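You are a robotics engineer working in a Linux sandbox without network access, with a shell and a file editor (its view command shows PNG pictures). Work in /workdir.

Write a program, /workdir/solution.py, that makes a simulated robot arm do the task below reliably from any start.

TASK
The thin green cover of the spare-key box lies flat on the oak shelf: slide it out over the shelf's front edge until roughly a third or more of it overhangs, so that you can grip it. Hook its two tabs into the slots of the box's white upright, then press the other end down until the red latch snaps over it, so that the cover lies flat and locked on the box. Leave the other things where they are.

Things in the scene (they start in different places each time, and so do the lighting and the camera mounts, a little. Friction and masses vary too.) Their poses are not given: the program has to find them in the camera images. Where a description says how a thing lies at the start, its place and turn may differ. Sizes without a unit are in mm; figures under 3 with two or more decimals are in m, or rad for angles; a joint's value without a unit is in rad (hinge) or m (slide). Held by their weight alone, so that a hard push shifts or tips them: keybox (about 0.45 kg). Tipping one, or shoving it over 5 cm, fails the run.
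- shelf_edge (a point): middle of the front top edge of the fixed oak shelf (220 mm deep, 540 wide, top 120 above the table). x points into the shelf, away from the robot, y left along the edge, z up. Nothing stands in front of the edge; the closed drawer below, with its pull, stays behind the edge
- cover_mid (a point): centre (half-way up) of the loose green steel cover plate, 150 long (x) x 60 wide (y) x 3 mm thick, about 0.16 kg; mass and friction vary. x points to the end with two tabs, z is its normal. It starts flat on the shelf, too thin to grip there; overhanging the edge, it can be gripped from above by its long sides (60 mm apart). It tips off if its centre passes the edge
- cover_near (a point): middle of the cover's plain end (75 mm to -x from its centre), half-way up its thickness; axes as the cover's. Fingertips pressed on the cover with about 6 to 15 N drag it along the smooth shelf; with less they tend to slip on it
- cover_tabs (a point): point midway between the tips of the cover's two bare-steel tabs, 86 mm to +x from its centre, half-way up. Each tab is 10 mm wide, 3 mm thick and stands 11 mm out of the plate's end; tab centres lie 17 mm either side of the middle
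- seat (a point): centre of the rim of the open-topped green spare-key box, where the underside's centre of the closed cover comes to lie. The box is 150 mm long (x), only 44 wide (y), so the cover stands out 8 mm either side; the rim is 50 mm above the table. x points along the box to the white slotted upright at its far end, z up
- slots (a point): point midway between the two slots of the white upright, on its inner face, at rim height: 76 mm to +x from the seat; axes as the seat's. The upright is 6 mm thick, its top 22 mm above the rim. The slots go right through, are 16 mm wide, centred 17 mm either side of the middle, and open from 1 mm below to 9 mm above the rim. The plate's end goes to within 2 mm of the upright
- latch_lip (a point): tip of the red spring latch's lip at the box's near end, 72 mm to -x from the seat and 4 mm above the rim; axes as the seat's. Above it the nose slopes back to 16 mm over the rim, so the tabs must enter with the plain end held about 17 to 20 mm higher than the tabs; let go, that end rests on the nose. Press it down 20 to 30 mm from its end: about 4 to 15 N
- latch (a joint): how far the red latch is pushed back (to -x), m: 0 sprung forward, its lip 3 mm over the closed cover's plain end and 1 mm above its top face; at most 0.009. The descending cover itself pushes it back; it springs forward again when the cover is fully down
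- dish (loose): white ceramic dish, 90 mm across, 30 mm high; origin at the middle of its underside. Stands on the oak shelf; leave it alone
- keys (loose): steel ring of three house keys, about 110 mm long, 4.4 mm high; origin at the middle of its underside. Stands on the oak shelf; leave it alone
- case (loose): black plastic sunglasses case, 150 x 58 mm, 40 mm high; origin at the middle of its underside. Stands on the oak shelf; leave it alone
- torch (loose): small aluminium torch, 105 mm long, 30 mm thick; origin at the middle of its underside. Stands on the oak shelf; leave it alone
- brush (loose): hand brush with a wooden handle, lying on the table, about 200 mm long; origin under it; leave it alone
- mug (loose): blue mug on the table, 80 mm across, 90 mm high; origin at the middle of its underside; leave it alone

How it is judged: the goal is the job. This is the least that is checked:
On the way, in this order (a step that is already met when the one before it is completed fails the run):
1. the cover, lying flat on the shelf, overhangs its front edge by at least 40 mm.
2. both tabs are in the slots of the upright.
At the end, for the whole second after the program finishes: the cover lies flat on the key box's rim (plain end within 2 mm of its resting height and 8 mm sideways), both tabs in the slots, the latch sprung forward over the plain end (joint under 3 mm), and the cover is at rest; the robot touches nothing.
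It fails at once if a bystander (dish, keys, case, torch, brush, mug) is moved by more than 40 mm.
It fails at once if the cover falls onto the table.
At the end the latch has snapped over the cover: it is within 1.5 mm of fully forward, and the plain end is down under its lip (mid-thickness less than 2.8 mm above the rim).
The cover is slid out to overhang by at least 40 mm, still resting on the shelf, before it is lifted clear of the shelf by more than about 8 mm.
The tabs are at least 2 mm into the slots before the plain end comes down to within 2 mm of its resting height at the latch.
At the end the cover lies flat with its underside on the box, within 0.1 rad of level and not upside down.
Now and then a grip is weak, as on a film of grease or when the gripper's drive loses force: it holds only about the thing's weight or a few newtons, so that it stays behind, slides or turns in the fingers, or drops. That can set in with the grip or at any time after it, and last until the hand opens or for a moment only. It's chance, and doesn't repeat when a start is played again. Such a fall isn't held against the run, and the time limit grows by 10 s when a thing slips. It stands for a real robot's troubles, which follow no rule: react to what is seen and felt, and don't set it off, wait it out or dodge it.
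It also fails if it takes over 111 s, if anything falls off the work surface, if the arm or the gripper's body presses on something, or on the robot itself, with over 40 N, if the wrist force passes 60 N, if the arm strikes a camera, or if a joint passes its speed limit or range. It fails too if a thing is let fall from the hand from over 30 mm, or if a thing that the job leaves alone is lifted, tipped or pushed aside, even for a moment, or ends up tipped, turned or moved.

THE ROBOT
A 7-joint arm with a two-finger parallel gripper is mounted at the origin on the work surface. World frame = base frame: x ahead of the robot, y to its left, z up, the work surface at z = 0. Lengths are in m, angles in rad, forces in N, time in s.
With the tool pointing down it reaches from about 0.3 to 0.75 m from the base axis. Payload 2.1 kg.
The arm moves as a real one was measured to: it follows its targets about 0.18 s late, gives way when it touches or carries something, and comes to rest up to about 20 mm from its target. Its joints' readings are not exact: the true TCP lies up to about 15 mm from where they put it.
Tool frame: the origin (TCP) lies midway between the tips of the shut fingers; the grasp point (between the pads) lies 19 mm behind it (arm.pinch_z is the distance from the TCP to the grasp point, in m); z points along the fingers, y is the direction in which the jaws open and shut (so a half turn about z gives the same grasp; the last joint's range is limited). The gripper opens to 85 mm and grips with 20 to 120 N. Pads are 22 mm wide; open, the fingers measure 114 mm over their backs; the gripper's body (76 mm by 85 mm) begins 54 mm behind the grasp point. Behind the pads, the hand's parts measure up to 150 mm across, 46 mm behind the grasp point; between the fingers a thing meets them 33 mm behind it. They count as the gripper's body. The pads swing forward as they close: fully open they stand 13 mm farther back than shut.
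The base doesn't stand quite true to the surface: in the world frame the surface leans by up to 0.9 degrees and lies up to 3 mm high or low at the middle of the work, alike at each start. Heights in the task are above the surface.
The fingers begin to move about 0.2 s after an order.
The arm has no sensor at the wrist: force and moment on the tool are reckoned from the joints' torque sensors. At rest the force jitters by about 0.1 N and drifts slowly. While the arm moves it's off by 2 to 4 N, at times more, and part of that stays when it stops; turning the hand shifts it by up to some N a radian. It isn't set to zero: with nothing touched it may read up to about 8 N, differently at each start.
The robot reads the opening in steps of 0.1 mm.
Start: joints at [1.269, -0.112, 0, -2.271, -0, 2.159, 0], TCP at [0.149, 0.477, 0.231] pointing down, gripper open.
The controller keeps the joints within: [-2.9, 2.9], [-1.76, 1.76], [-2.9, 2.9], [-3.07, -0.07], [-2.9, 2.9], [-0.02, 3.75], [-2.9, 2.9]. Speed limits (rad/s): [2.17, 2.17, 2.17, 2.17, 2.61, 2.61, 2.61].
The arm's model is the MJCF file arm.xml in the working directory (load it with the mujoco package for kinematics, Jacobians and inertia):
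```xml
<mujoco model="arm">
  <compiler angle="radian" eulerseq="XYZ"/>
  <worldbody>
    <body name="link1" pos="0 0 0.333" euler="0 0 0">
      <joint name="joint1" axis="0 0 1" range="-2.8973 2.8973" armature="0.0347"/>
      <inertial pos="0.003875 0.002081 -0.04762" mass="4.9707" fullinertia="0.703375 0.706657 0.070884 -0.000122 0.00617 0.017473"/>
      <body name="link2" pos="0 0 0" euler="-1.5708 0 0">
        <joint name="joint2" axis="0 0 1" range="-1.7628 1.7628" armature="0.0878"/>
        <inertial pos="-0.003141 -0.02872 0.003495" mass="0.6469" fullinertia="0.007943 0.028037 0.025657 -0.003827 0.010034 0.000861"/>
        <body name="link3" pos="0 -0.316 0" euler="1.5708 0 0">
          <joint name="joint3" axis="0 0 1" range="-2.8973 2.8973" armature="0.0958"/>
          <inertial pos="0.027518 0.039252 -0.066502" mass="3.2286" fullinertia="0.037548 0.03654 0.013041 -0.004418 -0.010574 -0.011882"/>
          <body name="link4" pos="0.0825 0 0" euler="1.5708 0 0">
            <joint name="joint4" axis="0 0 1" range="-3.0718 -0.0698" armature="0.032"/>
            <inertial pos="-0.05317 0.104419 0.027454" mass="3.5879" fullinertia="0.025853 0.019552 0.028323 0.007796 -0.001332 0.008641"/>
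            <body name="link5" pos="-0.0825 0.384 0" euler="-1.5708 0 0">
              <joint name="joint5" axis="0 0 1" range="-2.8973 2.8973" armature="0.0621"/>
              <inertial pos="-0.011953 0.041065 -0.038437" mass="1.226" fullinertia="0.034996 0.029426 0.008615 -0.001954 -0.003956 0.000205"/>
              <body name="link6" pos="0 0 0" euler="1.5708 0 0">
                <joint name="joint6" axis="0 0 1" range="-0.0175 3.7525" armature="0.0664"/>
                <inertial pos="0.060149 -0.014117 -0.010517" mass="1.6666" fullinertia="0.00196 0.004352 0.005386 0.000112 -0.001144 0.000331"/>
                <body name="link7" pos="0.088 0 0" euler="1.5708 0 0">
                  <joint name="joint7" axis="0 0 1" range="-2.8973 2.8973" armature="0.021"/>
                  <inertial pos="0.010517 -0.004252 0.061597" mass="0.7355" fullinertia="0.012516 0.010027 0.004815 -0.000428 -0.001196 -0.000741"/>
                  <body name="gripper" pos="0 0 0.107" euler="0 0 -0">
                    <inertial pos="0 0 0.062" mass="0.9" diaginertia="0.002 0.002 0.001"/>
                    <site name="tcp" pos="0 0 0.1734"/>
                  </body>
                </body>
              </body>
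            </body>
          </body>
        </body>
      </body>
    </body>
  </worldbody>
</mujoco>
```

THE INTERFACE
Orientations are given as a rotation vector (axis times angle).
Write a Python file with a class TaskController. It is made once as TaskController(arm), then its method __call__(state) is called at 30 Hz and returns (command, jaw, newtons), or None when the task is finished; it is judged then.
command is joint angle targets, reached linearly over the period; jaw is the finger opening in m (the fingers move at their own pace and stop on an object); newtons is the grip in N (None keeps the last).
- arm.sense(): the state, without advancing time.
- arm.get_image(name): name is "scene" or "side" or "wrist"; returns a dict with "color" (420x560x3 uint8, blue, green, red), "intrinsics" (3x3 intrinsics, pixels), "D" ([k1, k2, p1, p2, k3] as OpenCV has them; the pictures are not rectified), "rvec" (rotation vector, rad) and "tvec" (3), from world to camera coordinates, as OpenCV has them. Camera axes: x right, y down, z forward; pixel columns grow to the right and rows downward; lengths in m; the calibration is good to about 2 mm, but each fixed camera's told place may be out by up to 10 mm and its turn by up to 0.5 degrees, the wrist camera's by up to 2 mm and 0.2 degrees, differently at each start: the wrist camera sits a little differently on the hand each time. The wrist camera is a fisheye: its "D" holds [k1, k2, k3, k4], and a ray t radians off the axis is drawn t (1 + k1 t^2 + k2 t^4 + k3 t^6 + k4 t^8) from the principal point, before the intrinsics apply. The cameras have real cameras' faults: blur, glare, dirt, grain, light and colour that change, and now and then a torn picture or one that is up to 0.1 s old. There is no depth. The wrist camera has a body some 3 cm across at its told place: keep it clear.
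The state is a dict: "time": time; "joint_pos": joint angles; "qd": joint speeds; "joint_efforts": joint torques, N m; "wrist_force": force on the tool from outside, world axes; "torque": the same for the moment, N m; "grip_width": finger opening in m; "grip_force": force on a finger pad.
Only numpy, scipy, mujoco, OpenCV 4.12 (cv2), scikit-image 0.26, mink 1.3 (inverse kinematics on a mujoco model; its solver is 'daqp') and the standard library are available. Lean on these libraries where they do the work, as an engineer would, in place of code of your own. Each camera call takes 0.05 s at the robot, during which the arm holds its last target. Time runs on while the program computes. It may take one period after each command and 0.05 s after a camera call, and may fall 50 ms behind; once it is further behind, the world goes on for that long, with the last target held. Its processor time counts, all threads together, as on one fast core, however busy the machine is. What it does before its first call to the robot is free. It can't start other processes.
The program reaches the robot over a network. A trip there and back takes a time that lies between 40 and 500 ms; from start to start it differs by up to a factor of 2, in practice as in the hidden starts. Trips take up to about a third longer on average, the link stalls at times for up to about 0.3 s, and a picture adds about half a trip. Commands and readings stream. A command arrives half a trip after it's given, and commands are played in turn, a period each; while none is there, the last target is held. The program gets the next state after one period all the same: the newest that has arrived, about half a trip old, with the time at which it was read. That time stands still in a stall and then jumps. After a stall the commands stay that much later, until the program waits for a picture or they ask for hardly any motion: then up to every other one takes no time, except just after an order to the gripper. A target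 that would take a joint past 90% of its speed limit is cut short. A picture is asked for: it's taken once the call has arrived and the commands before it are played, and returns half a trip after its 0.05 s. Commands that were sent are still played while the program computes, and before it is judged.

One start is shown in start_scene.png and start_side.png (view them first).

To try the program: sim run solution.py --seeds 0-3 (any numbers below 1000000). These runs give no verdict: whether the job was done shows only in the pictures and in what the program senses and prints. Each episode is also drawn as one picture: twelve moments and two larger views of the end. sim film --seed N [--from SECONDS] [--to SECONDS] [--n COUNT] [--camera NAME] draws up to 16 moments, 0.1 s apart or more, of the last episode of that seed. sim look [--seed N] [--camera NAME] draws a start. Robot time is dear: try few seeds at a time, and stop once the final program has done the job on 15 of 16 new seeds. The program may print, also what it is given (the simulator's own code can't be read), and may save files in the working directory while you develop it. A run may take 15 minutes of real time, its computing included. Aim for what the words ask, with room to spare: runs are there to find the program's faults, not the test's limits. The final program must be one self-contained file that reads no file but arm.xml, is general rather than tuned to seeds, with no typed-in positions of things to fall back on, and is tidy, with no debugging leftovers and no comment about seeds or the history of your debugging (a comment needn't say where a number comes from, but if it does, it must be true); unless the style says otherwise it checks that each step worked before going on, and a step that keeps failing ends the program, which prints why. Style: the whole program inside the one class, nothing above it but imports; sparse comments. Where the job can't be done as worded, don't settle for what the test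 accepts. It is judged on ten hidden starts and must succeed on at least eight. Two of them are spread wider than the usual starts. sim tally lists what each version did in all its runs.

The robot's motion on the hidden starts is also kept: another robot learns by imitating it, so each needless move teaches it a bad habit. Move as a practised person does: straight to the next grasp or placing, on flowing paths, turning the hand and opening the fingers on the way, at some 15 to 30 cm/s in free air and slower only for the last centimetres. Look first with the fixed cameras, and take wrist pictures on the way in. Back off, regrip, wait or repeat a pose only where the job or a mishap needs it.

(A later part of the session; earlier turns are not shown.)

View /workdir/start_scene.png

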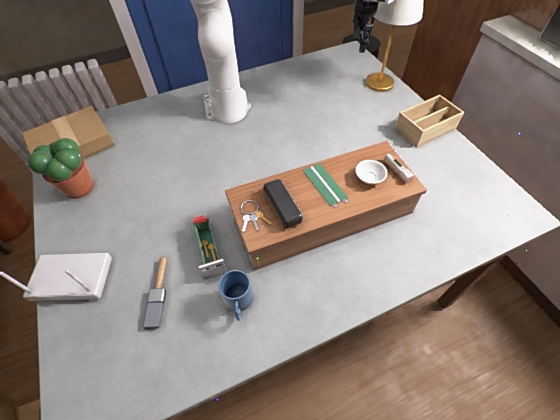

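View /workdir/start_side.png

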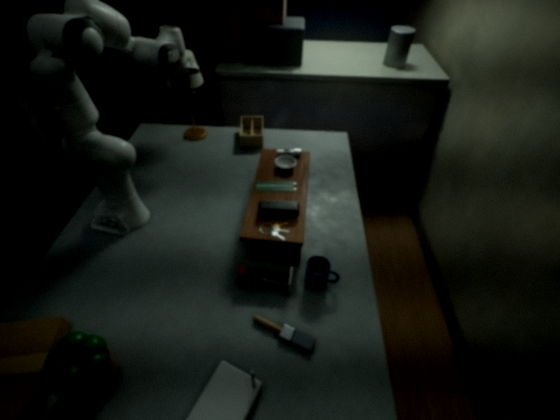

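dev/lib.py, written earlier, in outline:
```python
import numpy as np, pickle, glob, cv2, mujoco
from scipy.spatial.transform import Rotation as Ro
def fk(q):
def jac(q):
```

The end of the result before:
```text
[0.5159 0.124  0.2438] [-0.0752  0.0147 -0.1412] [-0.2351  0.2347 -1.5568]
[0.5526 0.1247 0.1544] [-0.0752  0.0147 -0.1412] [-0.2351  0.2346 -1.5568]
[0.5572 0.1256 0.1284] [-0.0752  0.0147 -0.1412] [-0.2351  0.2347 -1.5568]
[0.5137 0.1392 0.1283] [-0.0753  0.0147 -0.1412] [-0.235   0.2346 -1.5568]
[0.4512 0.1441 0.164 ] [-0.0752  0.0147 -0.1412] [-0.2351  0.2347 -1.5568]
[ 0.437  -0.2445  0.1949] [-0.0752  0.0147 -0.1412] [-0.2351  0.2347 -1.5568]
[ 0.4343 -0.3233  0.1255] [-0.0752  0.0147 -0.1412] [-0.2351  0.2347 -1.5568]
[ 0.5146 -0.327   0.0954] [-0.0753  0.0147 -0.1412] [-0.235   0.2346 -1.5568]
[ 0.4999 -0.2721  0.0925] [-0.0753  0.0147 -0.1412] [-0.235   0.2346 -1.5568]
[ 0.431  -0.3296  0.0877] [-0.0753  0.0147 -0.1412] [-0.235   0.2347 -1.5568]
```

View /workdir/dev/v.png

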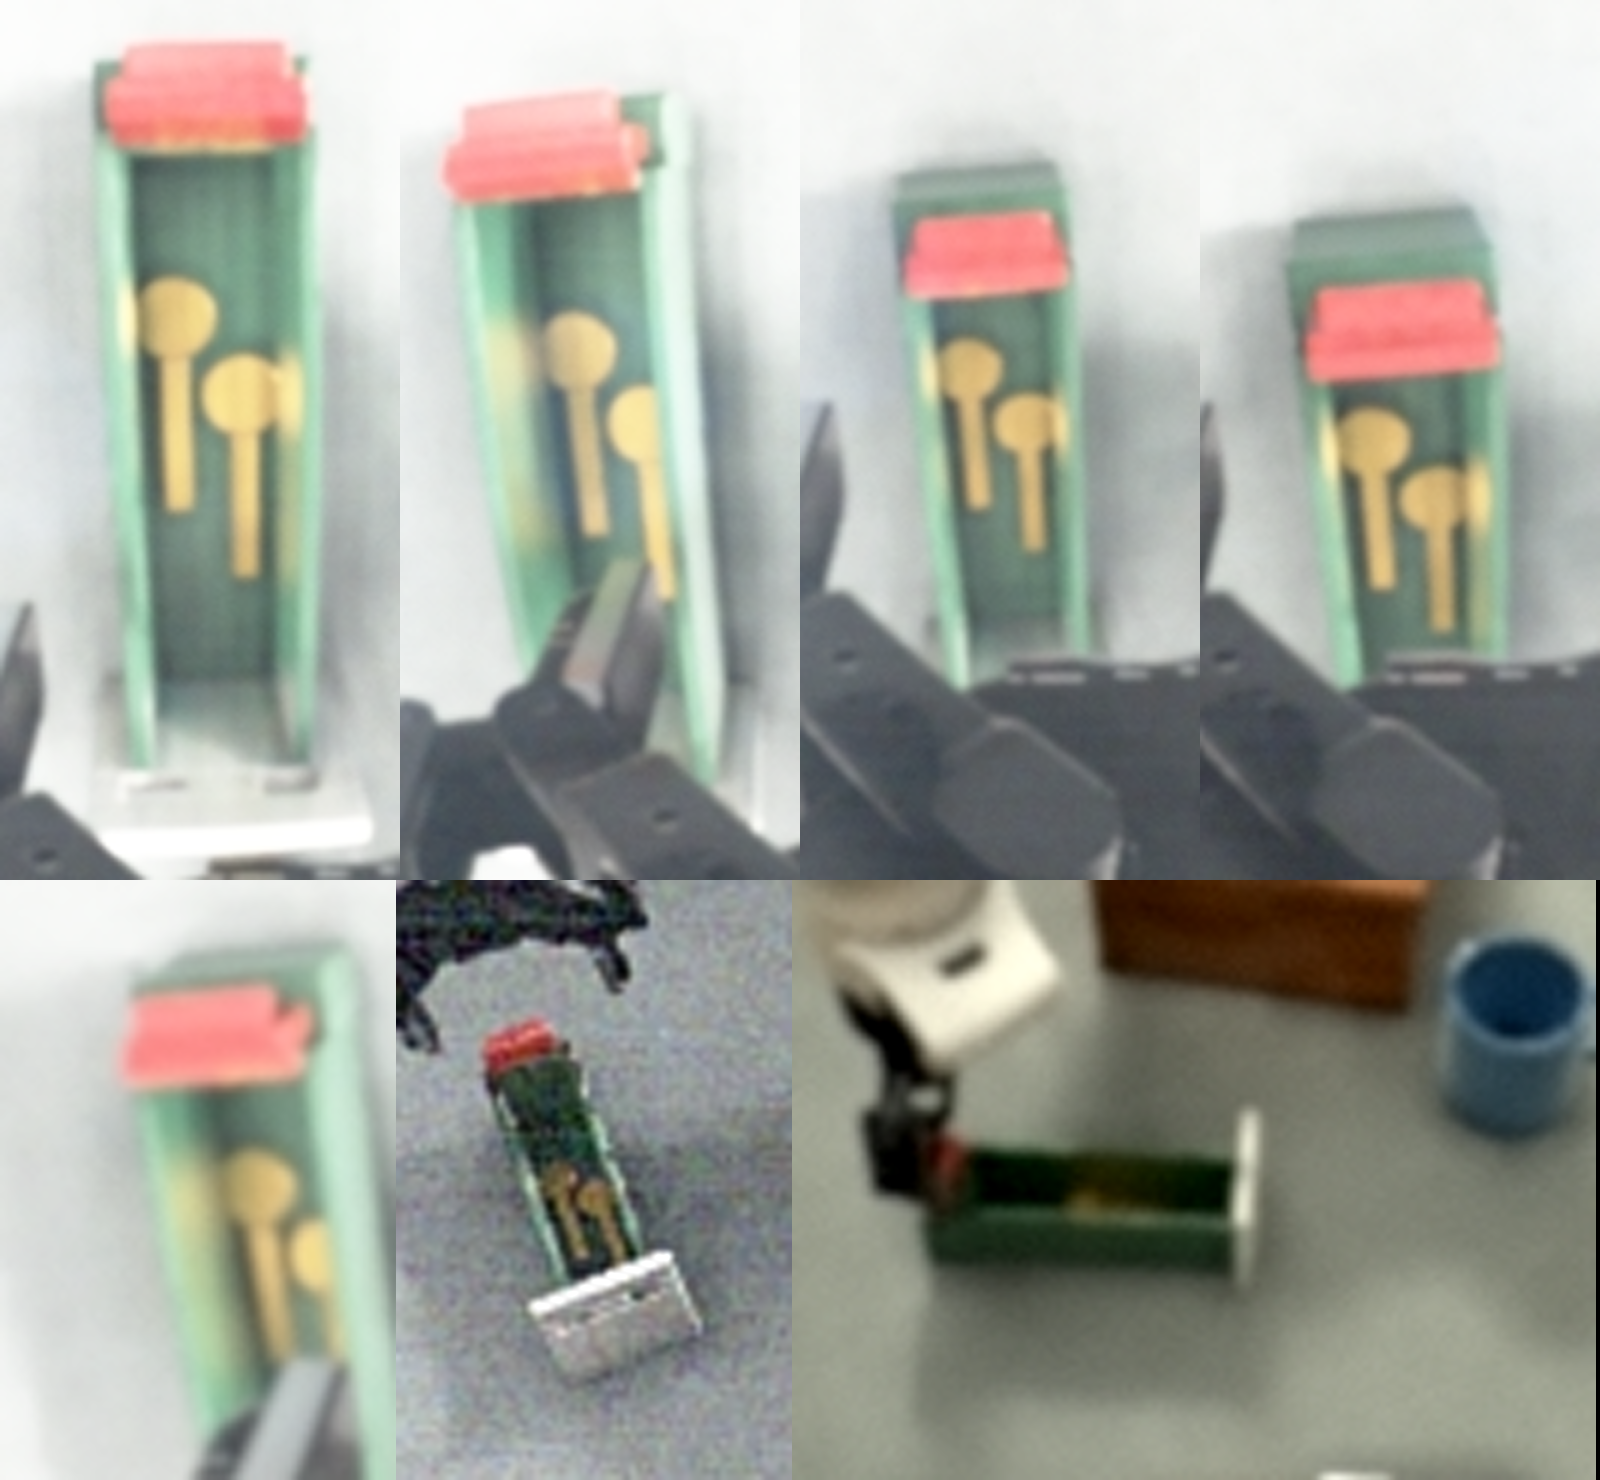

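```bash
cd /workdir/dev; cat > rc.py <<'E'
from lib import *
QUADS=np.array([[0,1,3,2],[4,6,7,5],[0,4,5,1],[2,3,7,6],[0,2,6,4],[1,5,7,3]])
def block(x,y,z,shear=0):
    v=np.array([[a,b,c] for a in x for b in y for c in z],float);v[[5,7],0]-=shear;return v*1e-3
G0=dict(t=3,hx=95,hz=8,uw=36,nw=18,nx=80,nb=82,bw=15,bx=90,bz=16,b0=-8,fz=47,sw=4,nz=16)
def box(g,eye):
    S=[(0,'nose',block((-g['nb'],-72),(-g['nw'],g['nw']),(4,g['nz']),g['nx']-72)),
       (.1,'back',block((-g['bx'],-g['nb']),(-g['bw'],g['bw']),(g['b0'],g['bz']))),
       (1,'wall',block((-75,76),(22-g['t'],22),(-50,0))),(1,'wall',block((-75,76),(-22,g['t']-22),(-50,0))),
       (1,'end',block((-75,-75+g['t']),(-22,22),(-50,0))),(1,'house',block((-g['hx'],-75),(-22,22),(-50,-g['hz']))),
       (-1 if eye[0]>.082 else 1,'up',block((76,82),(-g['uw'],g['uw']),(-50,22))),(2,'floor',block((-75,76),(-21,21),(-50,-g['fz'])))]
    S.sort(key=lambda s:s[0]+np.linalg.norm((np.clip(eye,s[2].min(0),s[2].max(0))-eye)[:2]))
    return [s[1:] for s in S]
def cover(g,eye):
    return [('stripe',block((-75,75),(-g['sw'],g['sw']),(1.5,1.6))),('plate',block((-75,75),(-30,30),(-1.5,1.5))),('tab',block((75,86),(12,22),(-1.5,1.5))),('tab',block((75,86),(-22,-12),(-1.5,1.5)))]
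def proj(im,P):
    P=np.asarray(P,float).reshape(-1,1,3);z=np.zeros(3);K=np.array(im['intrinsics']);D=np.array(im['D'])
    return (cv2.fisheye.projectPoints(P,z,z,K,D) if len(D)==4 else cv2.projectPoints(P,z,z,K,D))[0].reshape(-1,2)
def rays(im,uv):
    uv=uv.reshape(-1,1,2).astype(float);K=np.array(im['intrinsics']);D=np.array(im['D'])
    n=(cv2.fisheye.undistortPoints(uv,K,D) if len(D)==4 else cv2.undistortPoints(uv,K,D)).reshape(-1,2)
    n=np.c_[n,np.ones(len(n))];return (n/np.linalg.norm(n,axis=1)[:,None])
def T(p,r):
    M=np.eye(4);M[:3,:3]=Ro.from_rotvec(r).as_matrix();M[:3,3]=p;return M
def camT(im): return T(np.ravel(im['tvec']),np.ravel(im['rvec']))
def cover_map(S,M,ry,blur):
    paints={};out=[];left=np.ones(len(ry),np.float32)
    for name,v in S:
        Q=(v@M[:3,:3].T+M[:3,3])[QUADS]
        n=np.cross(np.roll(Q,-1,1),Q);n/=np.linalg.norm(n,axis=2,keepdims=True)
        front=np.einsum('fi,fi->f',n[:,0],Q[:,2])>0
        s=np.tanh((n[front].reshape(-1,3)/blur).astype(np.float32)@ry.T.astype(np.float32)).reshape(-1,4,len(ry))
        c=np.maximum(s[:,0]+s[:,2],0)*np.maximum(s[:,1]+s[:,3],0)/4
        for f,cc in zip(np.flatnonzero(front),c): paints[name,f]=paints.get((name,f),0)+cc*left
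        left=left*np.maximum(1-c.sum(0),0)
    return paints,left
def draw(im,S,M,s=4,img=None):
    img=cv2.resize(im['color'],None,fx=s,fy=s,interpolation=cv2.INTER_CUBIC) if img is None else img
    for name,v in S:
        Q=(v@M[:3,:3].T+M[:3,3])[QUADS]
        for f in Q:
            if np.cross(f[1],f[0])@f[2]>0:
                P=np.vstack([np.linspace(f[i],f[(i+1)%4],8) for i in range(4)])
                cv2.polylines(img,[((proj(im,P)+.5)*s*16-8).astype(np.int32)],True,(255,0,0),1,cv2.LINE_AA,4)
    return img
E
cat > g1.py <<'E'
from rc import *
from scipy.optimize import least_squares
log,ims=pickle.load(open('/workdir/dev/data/p1.pkl','rb'))
w=[i for i in ims if i['name']=='wrist'];V=w[5:10]+[ims[0],ims[-1]]
def grip_mask(im):
    g=cv2.GaussianBlur(im['color'],(0,0),1).astype(int)
    if im['name']!='wrist':return np.zeros(g.shape[:2],bool)
    mk=np.zeros(g.shape[:2],np.uint8)
    cv2.fillPoly(mk,[np.array([[130,420],[130,285],[200,280],[220,255],[236,247],[244,252],[243,298],[275,312],[380,312],[380,420]])],1);return mk>0
def setup(im,M,g):
    eye=np.linalg.inv(M)[:3,3];S=box(g,eye);uv=proj(im,np.vstack([v for _,v in S])@M[:3,:3].T+M[:3,3])
    lo=(uv.min(0)-12).astype(int);hi=(uv.max(0)+12).astype(int)
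    U=np.mgrid[lo[0]:hi[0],lo[1]:hi[1]].reshape(2,-1).T;U=U[~grip_mask(im)[U[:,1],U[:,0]]];ry=rays(im,U)
    p,left=cover_map(S,M,ry,4/im['intrinsics'][0][0]);k=(left<.97)
    return U[k],ry[k]
def resid(im,M,g,U,ry,sig,show=False):
    eye=np.linalg.inv(M)[:3,3]
    I=cv2.GaussianBlur(im['color'].astype(np.float32),(0,0),sig)[U[:,1],U[:,0]]@np.array([[.13,0,.5],[.13,-1,-.5],[.13,1,0]])
    p,left=cover_map(box(g,eye),M,ry,1.2*np.hypot(sig,1.1)/im['intrinsics'][0][0])
    u=(U-U.mean(0))/U.std(0)
    B=np.array(list(p.values())+[left,left*u[:,0],left*u[:,1]]+[c*u[:,1]*.3 for c in p.values()]).T
    wt=np.ones(len(B))
    for _ in range(2):
        C=np.linalg.solve((B.T*wt)@B+1e-2*np.eye(B.shape[1]),(B.T*wt)@I);r=I-B@C;wt=1/(1+(r**2).sum(1)/100)
    n=np.sqrt((r**2).sum(1))+1e-9
    return (r*(10*np.sqrt(np.log1p(n*n/100))/n)[:,None]).ravel()
g=dict(G0);x=[np.array([.47,-.33,.05,0,0,.02]) for _ in V]
def M(i,x): return camT(V[i])@T(x[:3],x[3:])
def pose(i,sig,free):
    U,ry=setup(V[i],M(i,x[i]),g)
    def f(z):
        y=x[i].copy();y[free]+=(z-100)*np.array([1,1,1,10,10,10])[free]*1e-3;return np.r_[resid(V[i],M(i,y),g,U,ry,sig),y[3:5]*3000]
    z=least_squares(f,np.full(len(free),100.),diff_step=1e-3,max_nfev=10).x
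    x[i][free]+=(z-100)*np.array([1,1,1,10,10,10])[free]*1e-3
for i in range(len(V)):
    for sig in(5,3,1.5,.7):pose(i,sig,[0,1,5])
    print(x[i])
keys=[k for k in g if k not in('sw','nz')]
for it in range(4):
    D=[setup(V[i],M(i,x[i]),g) for i in range(len(V))];sig=1.5 if it<1 else .7
    def un(z):
        z=z-100;return dict(g,**{k:g[k]+a for k,a in zip(keys,z)}),[x[i]+z[len(keys)+6*i:][:6]*[1,1,1,10,10,10]*1e-3 for i in range(len(V))]
    def f(z):
        gg,xx=un(z);return np.concatenate([np.r_[resid(V[i],M(i,xx[i]),gg,*D[i],sig),xx[i][3:5]*3000,(xx[i][2]-.05)*(3000 if i>4 else 300)] for i in range(len(V))]+[(z[:len(keys)]-100)*3])
    r=least_squares(f,np.full(len(keys)+6*len(V),100.),diff_step=1e-3,max_nfev=5);g,x=un(r.x);print(r.cost,{k:round(float(v),1) for k,v in g.items()})
print(np.array(x));pickle.dump((g,x),open('g1.pkl','wb'))
out=[]
for i,im in enumerate(V[:6]):
    m_=M(i,x[i]);img=draw(im,box(g,np.linalg.inv(m_)[:3,3]),m_);c=(proj(im,m_[:3,3])[0]*4).astype(int);out.append(img[c[1]-450:c[1]+350,c[0]-220:c[0]+220])
cv2.imwrite('v.png',np.vstack([np.hstack(out[:3]),np.hstack(out[3:])]))
E
time OMP_NUM_THREADS=1 python g1.py
```

View /workdir/dev/v.png

```text
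[ 0.4781 -0.3377  0.05    0.      0.     -0.0263]
[ 0.4889 -0.3388  0.05    0.      0.      0.0513]
[ 0.495  -0.3389  0.05    0.      0.      0.0566]
[ 0.4885 -0.3294  0.05    0.      0.      0.0742]
[ 0.4878 -0.3374  0.05    0.      0.      0.067 ]
[ 0.4884 -0.3305  0.05    0.      0.      0.0209]
[ 0.4819 -0.3322  0.05    0.      0.      0.0564]
2653164.1742626596 {'t': 5.1, 'hx': 97.5, 'hz': 11.1, 'uw': 32.3, 'nw': 16.3, 'nx': 79.8, 'nb': 83.2, 'bw': 16.4, 'bx': 91.5, 'bz': 22.3, 'b0': -13.9, 'fz': 31.6, 'sw': 4.0, 'nz': 16.0}
2851914.286719904 {'t': 6.1, 'hx': 100.7, 'hz': 10.6, 'uw': 31.3, 'nw': 16.1, 'nx': 80.2, 'nb': 83.4, 'bw': 15.9, 'bx': 91.6, 'bz': 25.3, 'b0': -18.7, 'fz': 21.8, 'sw': 4.0, 'nz': 16.0}
2809224.207984166 {'t': 6.7, 'hx': 103.7, 'hz': 6.9, 'uw': 31.2, 'nw': 16.1, 'nx': 81.0, 'nb': 83.6, 'bw': 15.0, 'bx': 93.7, 'bz': 33.9, 'b0': -19.7, 'fz': 18.6, 'sw': 4.0, 'nz': 16.0}
2760123.728915143 {'t': 6.9, 'hx': 106.7, 'hz': -3.2, 'uw': 31.5, 'nw': 16.1, 'nx': 82.0, 'nb': 83.8, 'bw': 14.5, 'bx': 95.7, 'bz': 39.5, 'b0': -19.8, 'fz': 18.4, 'sw': 4.0, 'nz': 16.0}
[[ 0.4684 -0.326   0.0983 -0.0087  0.0042  0.0002]
 [ 0.4818 -0.3381  0.0661 -0.0038  0.0056  0.0513]
 [ 0.4991 -0.3387  0.064  -0.0011 -0.0298  0.0607]
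 [ 0.4919 -0.3275  0.0583 -0.0032  0.0106  0.1012]
 [ 0.4823 -0.3368  0.0656  0.0021  0.0137  0.0717]
 [ 0.4976 -0.3282  0.0653  0.0021  0.0057  0.0327]
 [ 0.4914 -0.3387  0.0614 -0.0021  0.001   0.0318]]

real	1m12.442s
user	1m8.843s
sys	0m3.564s
```

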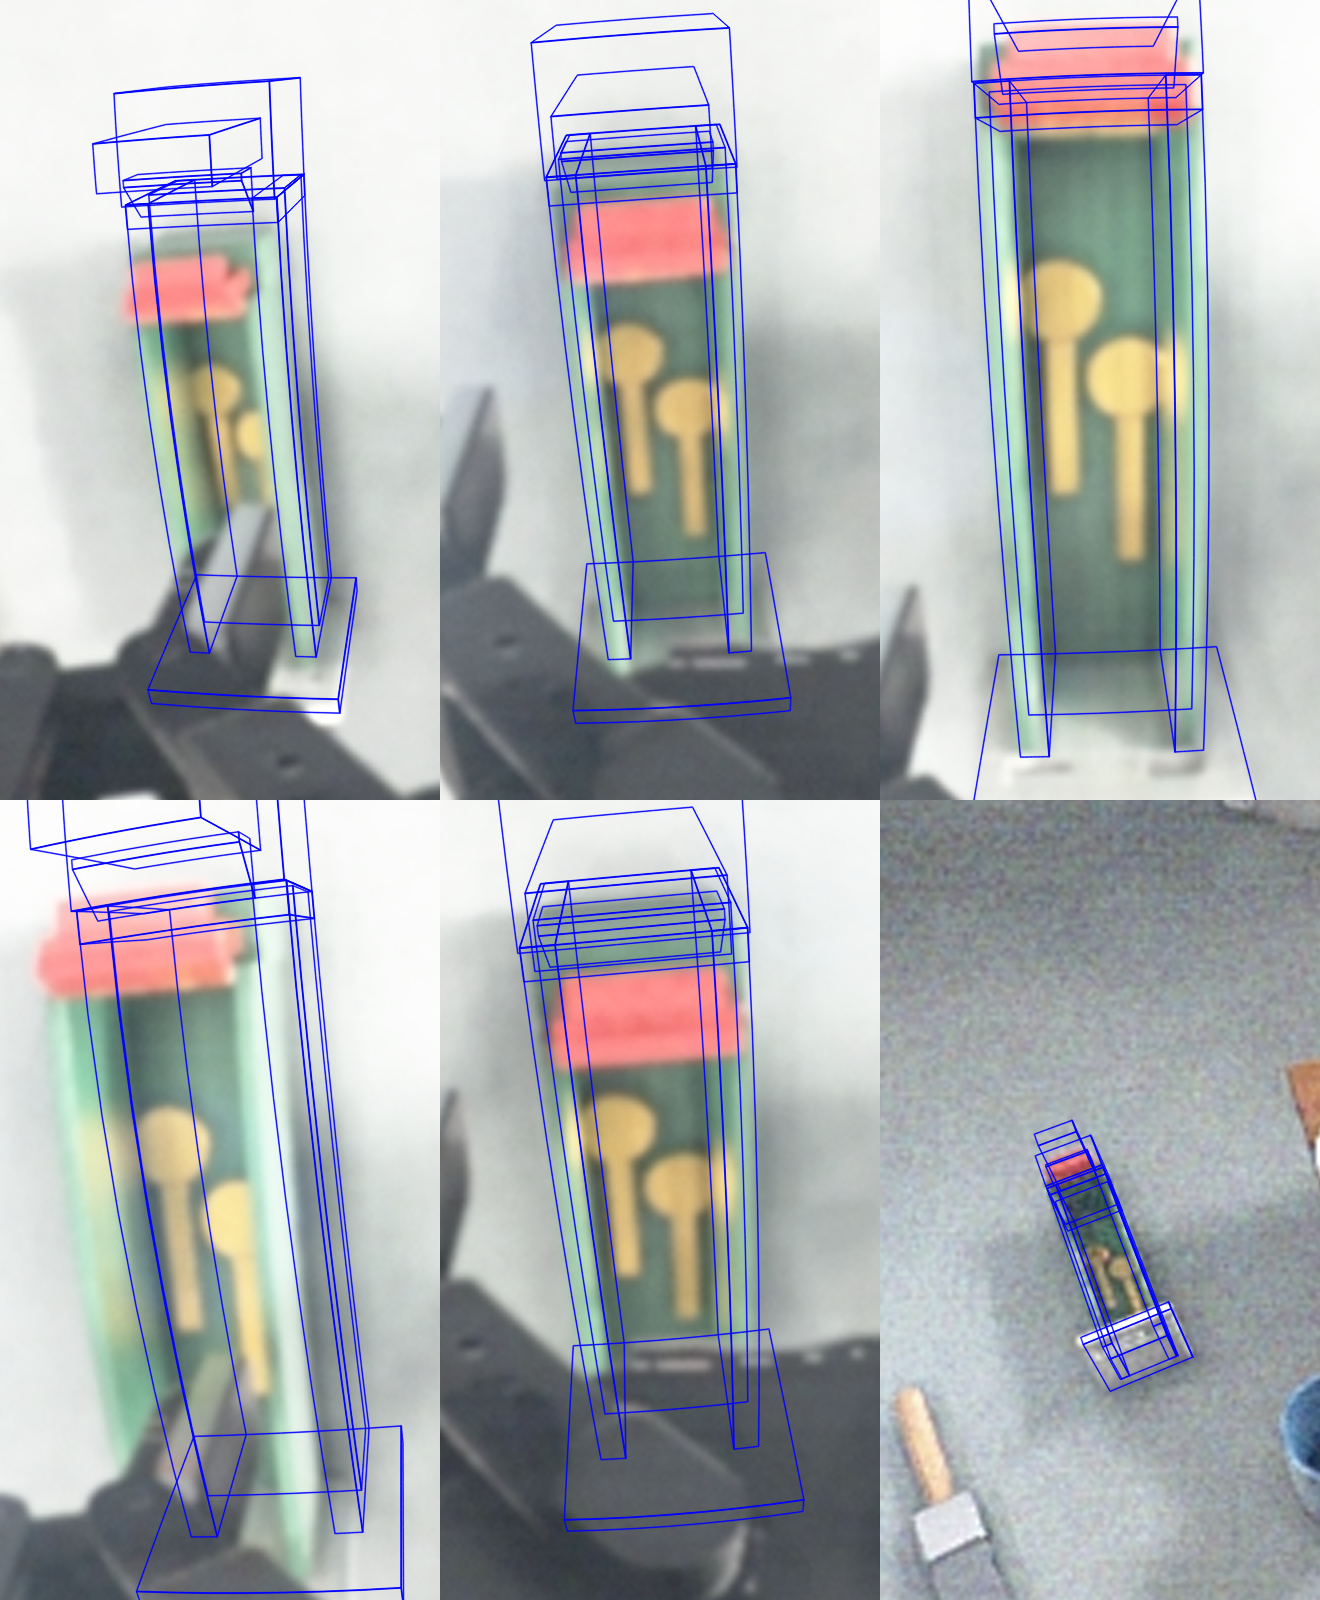

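```bash
cd /workdir/dev; cat > g2.py <<'E'
from rc import *
log,ims=pickle.load(open('/workdir/dev/data/p1.pkl','rb'))
w=[i for i in ims if i['name']=='wrist']
O={7:(230,100,4),8:(175,110,4),6:(230,150,4),9:(235,150,4),5:(180,170,6)}
F=dict(noseL={7:(107,142),8:(50,200),6:(107,293),9:(110,380),5:(126,208)},noseR={7:(305,137),8:(238,190),6:(268,284),9:(299,368),5:(295,198)},
backL={7:(125,47),8:(62,107),5:(135,112)},backR={7:(285,42),8:(215,92),5:(272,105)},back2L={6:(117,217),9:(120,287)},back2R={6:(250,212),9:(280,280)},
hL={7:(96,62),6:(93,205),9:(87,262)},hR={7:(308,58),8:(270,93),6:(265,195),9:(293,245)},
bL={6:(100,176),9:(97,222),5:(170,75)},bR={6:(255,165),9:(272,208),5:(350,68)},farR={7:(312,765),8:(315,785)},key={7:(178,317),8:(178,350),6:(168,368),9:(172,440),5:(260,310)},key2={7:(179,512),8:(196,536),6:(180,508),9:(182,588)})
R={}
for k,o in F.items():
    A=np.zeros((3,3));b=np.zeros(3);L=[]
    for i,z in o.items():
        uv=np.array(O[i][:2])+(np.array(z)+.5)/O[i][2]-.5;C=np.linalg.inv(camT(w[i]));r=C[:3,:3]@rays(w[i],uv)[0];P=np.eye(3)-np.outer(r,r);A+=P;b+=P@C[:3,3];L.append((P,C[:3,3]))
    p=np.linalg.solve(A,b);R[k]=p;print(k,p*1e3,[round(float(np.linalg.norm(P@(p-c))*1e3),1) for P,c in L])
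a=(R['noseL']+R['noseR'])/2;Rz=Ro.from_euler('z',.055).as_matrix()
for k in R:print(k,(Rz.T@(R[k]-a)*1e3+[-72,0,4]).round(1))
E
python g2.py
```

```text
noseL [ 434.4364 -360.2209   69.1593] [0.5, 1.7, 2.3, 2.4, 3.0]
noseR [ 433.2599 -322.3526   68.014 ] [1.7, 2.2, 2.4, 2.3, 2.7]
backL [ 416.4039 -358.3828   67.3009] [0.8, 1.4, 1.0]
backR [ 415.3524 -327.6285   67.0941] [1.3, 1.5, 0.4]
back2L [ 411.5245 -355.2701   75.943 ] [0.5, 0.5]
back2R [ 410.7525 -325.903    76.4614] [0.4, 0.4]
hL [ 416.1372 -364.6998   46.2222] [1.1, 0.3, 1.0]
hR [ 414.6891 -319.9836   43.374 ] [1.2, 1.0, 0.7, 1.5]
bL [ 413.8258 -364.1363   25.4101] [0.8, 1.6, 1.7]
bR [ 414.7364 -320.779    13.9294] [1.1, 1.9, 2.9]
farR [ 580.8142 -311.9483   57.7684] [0.9, 0.9]
key [ 476.7458 -347.8654   18.2455] [1.0, 1.4, 1.4, 1.8, 2.4]
key2 [ 528.5776 -346.0589   16.7019] [1.3, 1.8, 0.7, 1.4]
noseL [-72.5 -18.9   4.6]
noseR [-71.5  18.9   3.4]
backL [-90.4 -16.1   2.7]
backR [-89.7  14.7   2.5]
back2L [-95.1 -12.7  11.4]
back2R [-94.2  16.6  11.9]
hL [-91.  -22.4 -18.4]
hR [-90.   22.3 -21.2]
bL [-93.2 -21.7 -39.2]
bR [-90.   21.5 -50.7]
farR [76.4 21.2 -6.8]
key [-29.5  -8.9 -46.3]
key2 [ 22.3 -10.  -47.9]
```

```bash
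cd /workdir/dev; python - <<'E'
s=open('rc.py').read()
s=s.replace("G0=dict(t=3,hx=95,hz=8,uw=36,nw=18,nx=80,nb=82,bw=15,bx=90,bz=16,b0=-8,fz=47,sw=4,nz=16)","G0=dict(t=3,hx=90,hz=20,uw=35,nw=18,nx=79,nb=82,bw=15,bx=90,bz=6,b0=-5,fz=47,sw=4,nz=16,n0=78)")
s=s.replace("(0,'nose',block((-g['nb'],-72),(-g['nw'],g['nw']),(4,g['nz']),g['nx']-72))","(0,'nose',nose(g))").replace("block((-g['bx'],-g['nb'])","block((-g['bx'],-76)").replace("(.1,'back'","(.5,'back'")
s=s.replace("def box(","def nose(g):\n    v=block((-g['n0'],-72),(-g['nw'],g['nw']),(4,g['nz']),g['nx']-72);v[[1,3],0]=-g['nb']*1e-3;return v\ndef box(")
open('rc.py','w').write(s)
s=open('g1.py').read()
s=s.replace("np.array([.47,-.33,.05,0,0,.02]) for _ in V]","np.array([.505,-.337,.064,0,0,.055] if i<5 else [.482,-.332,.05,0,0,.04]) for i in range(len(V))]").replace("for sig in(5,3,1.5,.7)","for sig in(2,1.2,.7)").replace("(xx[i][2]-.05)*(3000 if i>4 else 300)","(xx[i][2]-(.05 if i>4 else .064))*(30000 if i>4 else 3000)").replace("[3:5]*3000","[3:5]*10000").replace("-100)*3]","-100)*8]").replace("sig=1.5 if it<1 else .7","sig=.7").replace("left<.97","left<.99")
s=s.replace("c[1]-450:c[1]+350","c[1]-470:c[1]+380")
open('g1.py','w').write(s)
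E
time OMP_NUM_THREADS=1 python g1.py
```

View /workdir/dev/v.png

```text
[ 0.5069 -0.3368  0.064   0.      0.      0.084 ]
[ 0.5043 -0.3375  0.064   0.      0.      0.0483]
[ 0.5053 -0.3387  0.064   0.      0.      0.0509]
[ 0.5073 -0.3363  0.064   0.      0.      0.0682]
[ 0.5043 -0.3359  0.064   0.      0.      0.0594]
[ 0.4872 -0.3302  0.05    0.      0.      0.029 ]
[ 0.4817 -0.3305  0.05    0.      0.      0.0557]
2085735.783579689 {'t': 3.5, 'hx': 91.7, 'hz': 17.5, 'uw': 35.4, 'nw': 17.5, 'nx': 79.5, 'nb': 83.0, 'bw': 15.8, 'bx': 91.7, 'bz': 6.3, 'b0': -0.3, 'fz': 41.0, 'sw': 4.0, 'nz': 16.0, 'n0': 79.2}
2091527.5082869115 {'t': 3.8, 'hx': 91.8, 'hz': 16.3, 'uw': 35.7, 'nw': 17.3, 'nx': 79.4, 'nb': 83.4, 'bw': 15.9, 'bx': 91.9, 'bz': 6.7, 'b0': 0.7, 'fz': 37.4, 'sw': 4.0, 'nz': 16.0, 'n0': 79.5}
2095453.571029995 {'t': 3.9, 'hx': 91.8, 'hz': 16.1, 'uw': 35.8, 'nw': 17.3, 'nx': 79.4, 'nb': 83.4, 'bw': 15.9, 'bx': 91.9, 'bz': 6.8, 'b0': 1.1, 'fz': 34.9, 'sw': 4.0, 'nz': 16.0, 'n0': 79.5}
2096458.5309058514 {'t': 3.9, 'hx': 91.8, 'hz': 16.1, 'uw': 35.8, 'nw': 17.3, 'nx': 79.4, 'nb': 83.4, 'bw': 15.9, 'bx': 91.9, 'bz': 6.8, 'b0': 1.1, 'fz': 34.9, 'sw': 4.0, 'nz': 16.0, 'n0': 79.5}
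[[ 0.5051 -0.3339  0.0735 -0.0004  0.0002  0.0715]
 [ 0.5046 -0.3374  0.0644 -0.0049  0.0001  0.0469]
 [ 0.5063 -0.3387  0.0633 -0.0072 -0.0004  0.05  ]
 [ 0.5081 -0.3353  0.0665  0.0008 -0.0011  0.0618]
 [ 0.5051 -0.3359  0.0634 -0.0043  0.001   0.0559]
 [ 0.4878 -0.3302  0.0502  0.0001  0.0008  0.0283]
 [ 0.4856 -0.3318  0.0501 -0.0001  0.0002  0.0329]]

real	0m50.394s
user	0m47.539s
sys	0m2.625s
```

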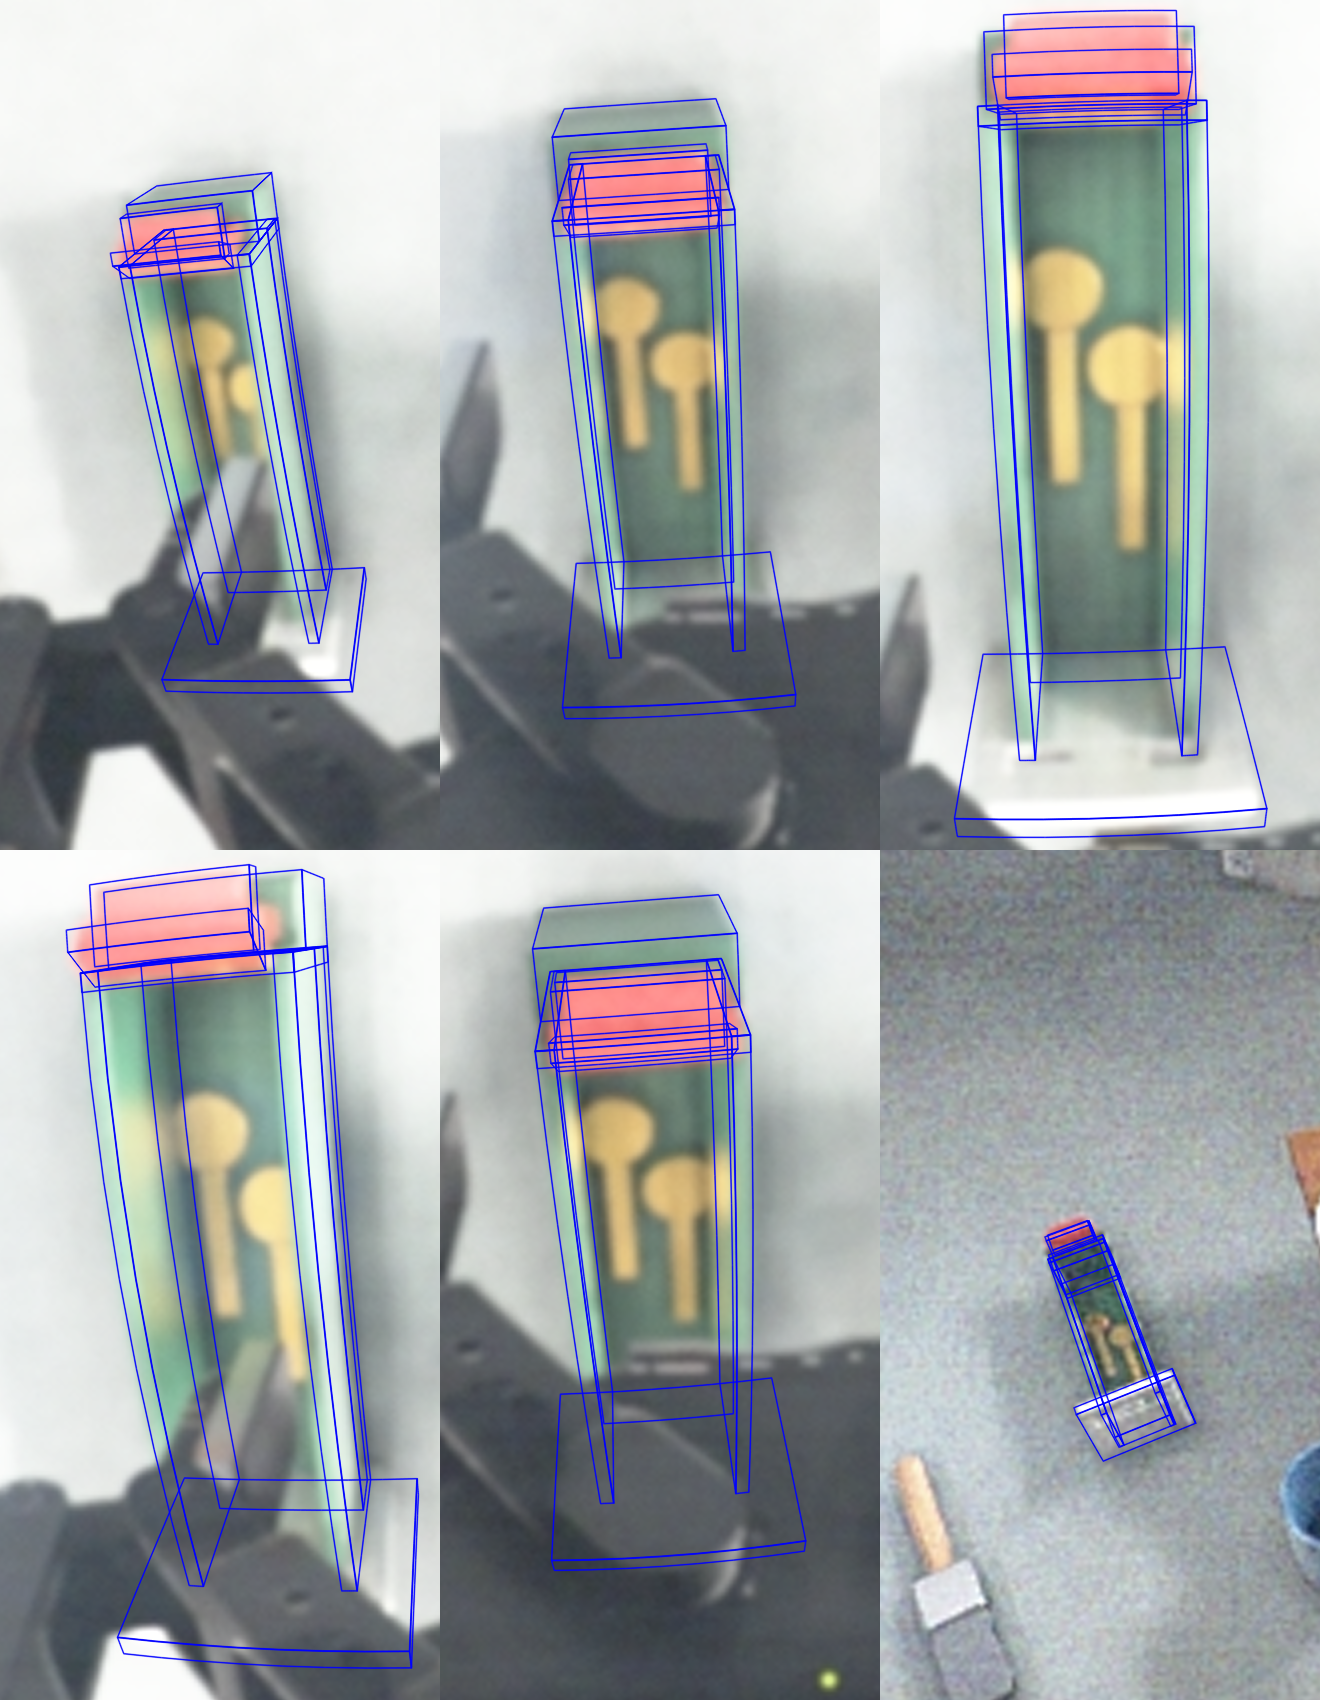

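```bash
cd /workdir; mkdir -p dev/looks; for s in $(seq 100 147); do f=$(sim look --seed $s | awk '{print $2}'); mv $f dev/looks/s$s.png; done; python - <<'E'
import cv2,glob,numpy as np
I=[cv2.imread(f)[110:320,110:460] for f in sorted(glob.glob('dev/looks/s*.png'))]
cv2.imwrite('dev/v.png',np.vstack([np.hstack(I[i:i+6]) for i in range(0,48,6)]))
E
```

View /workdir/dev/v.png

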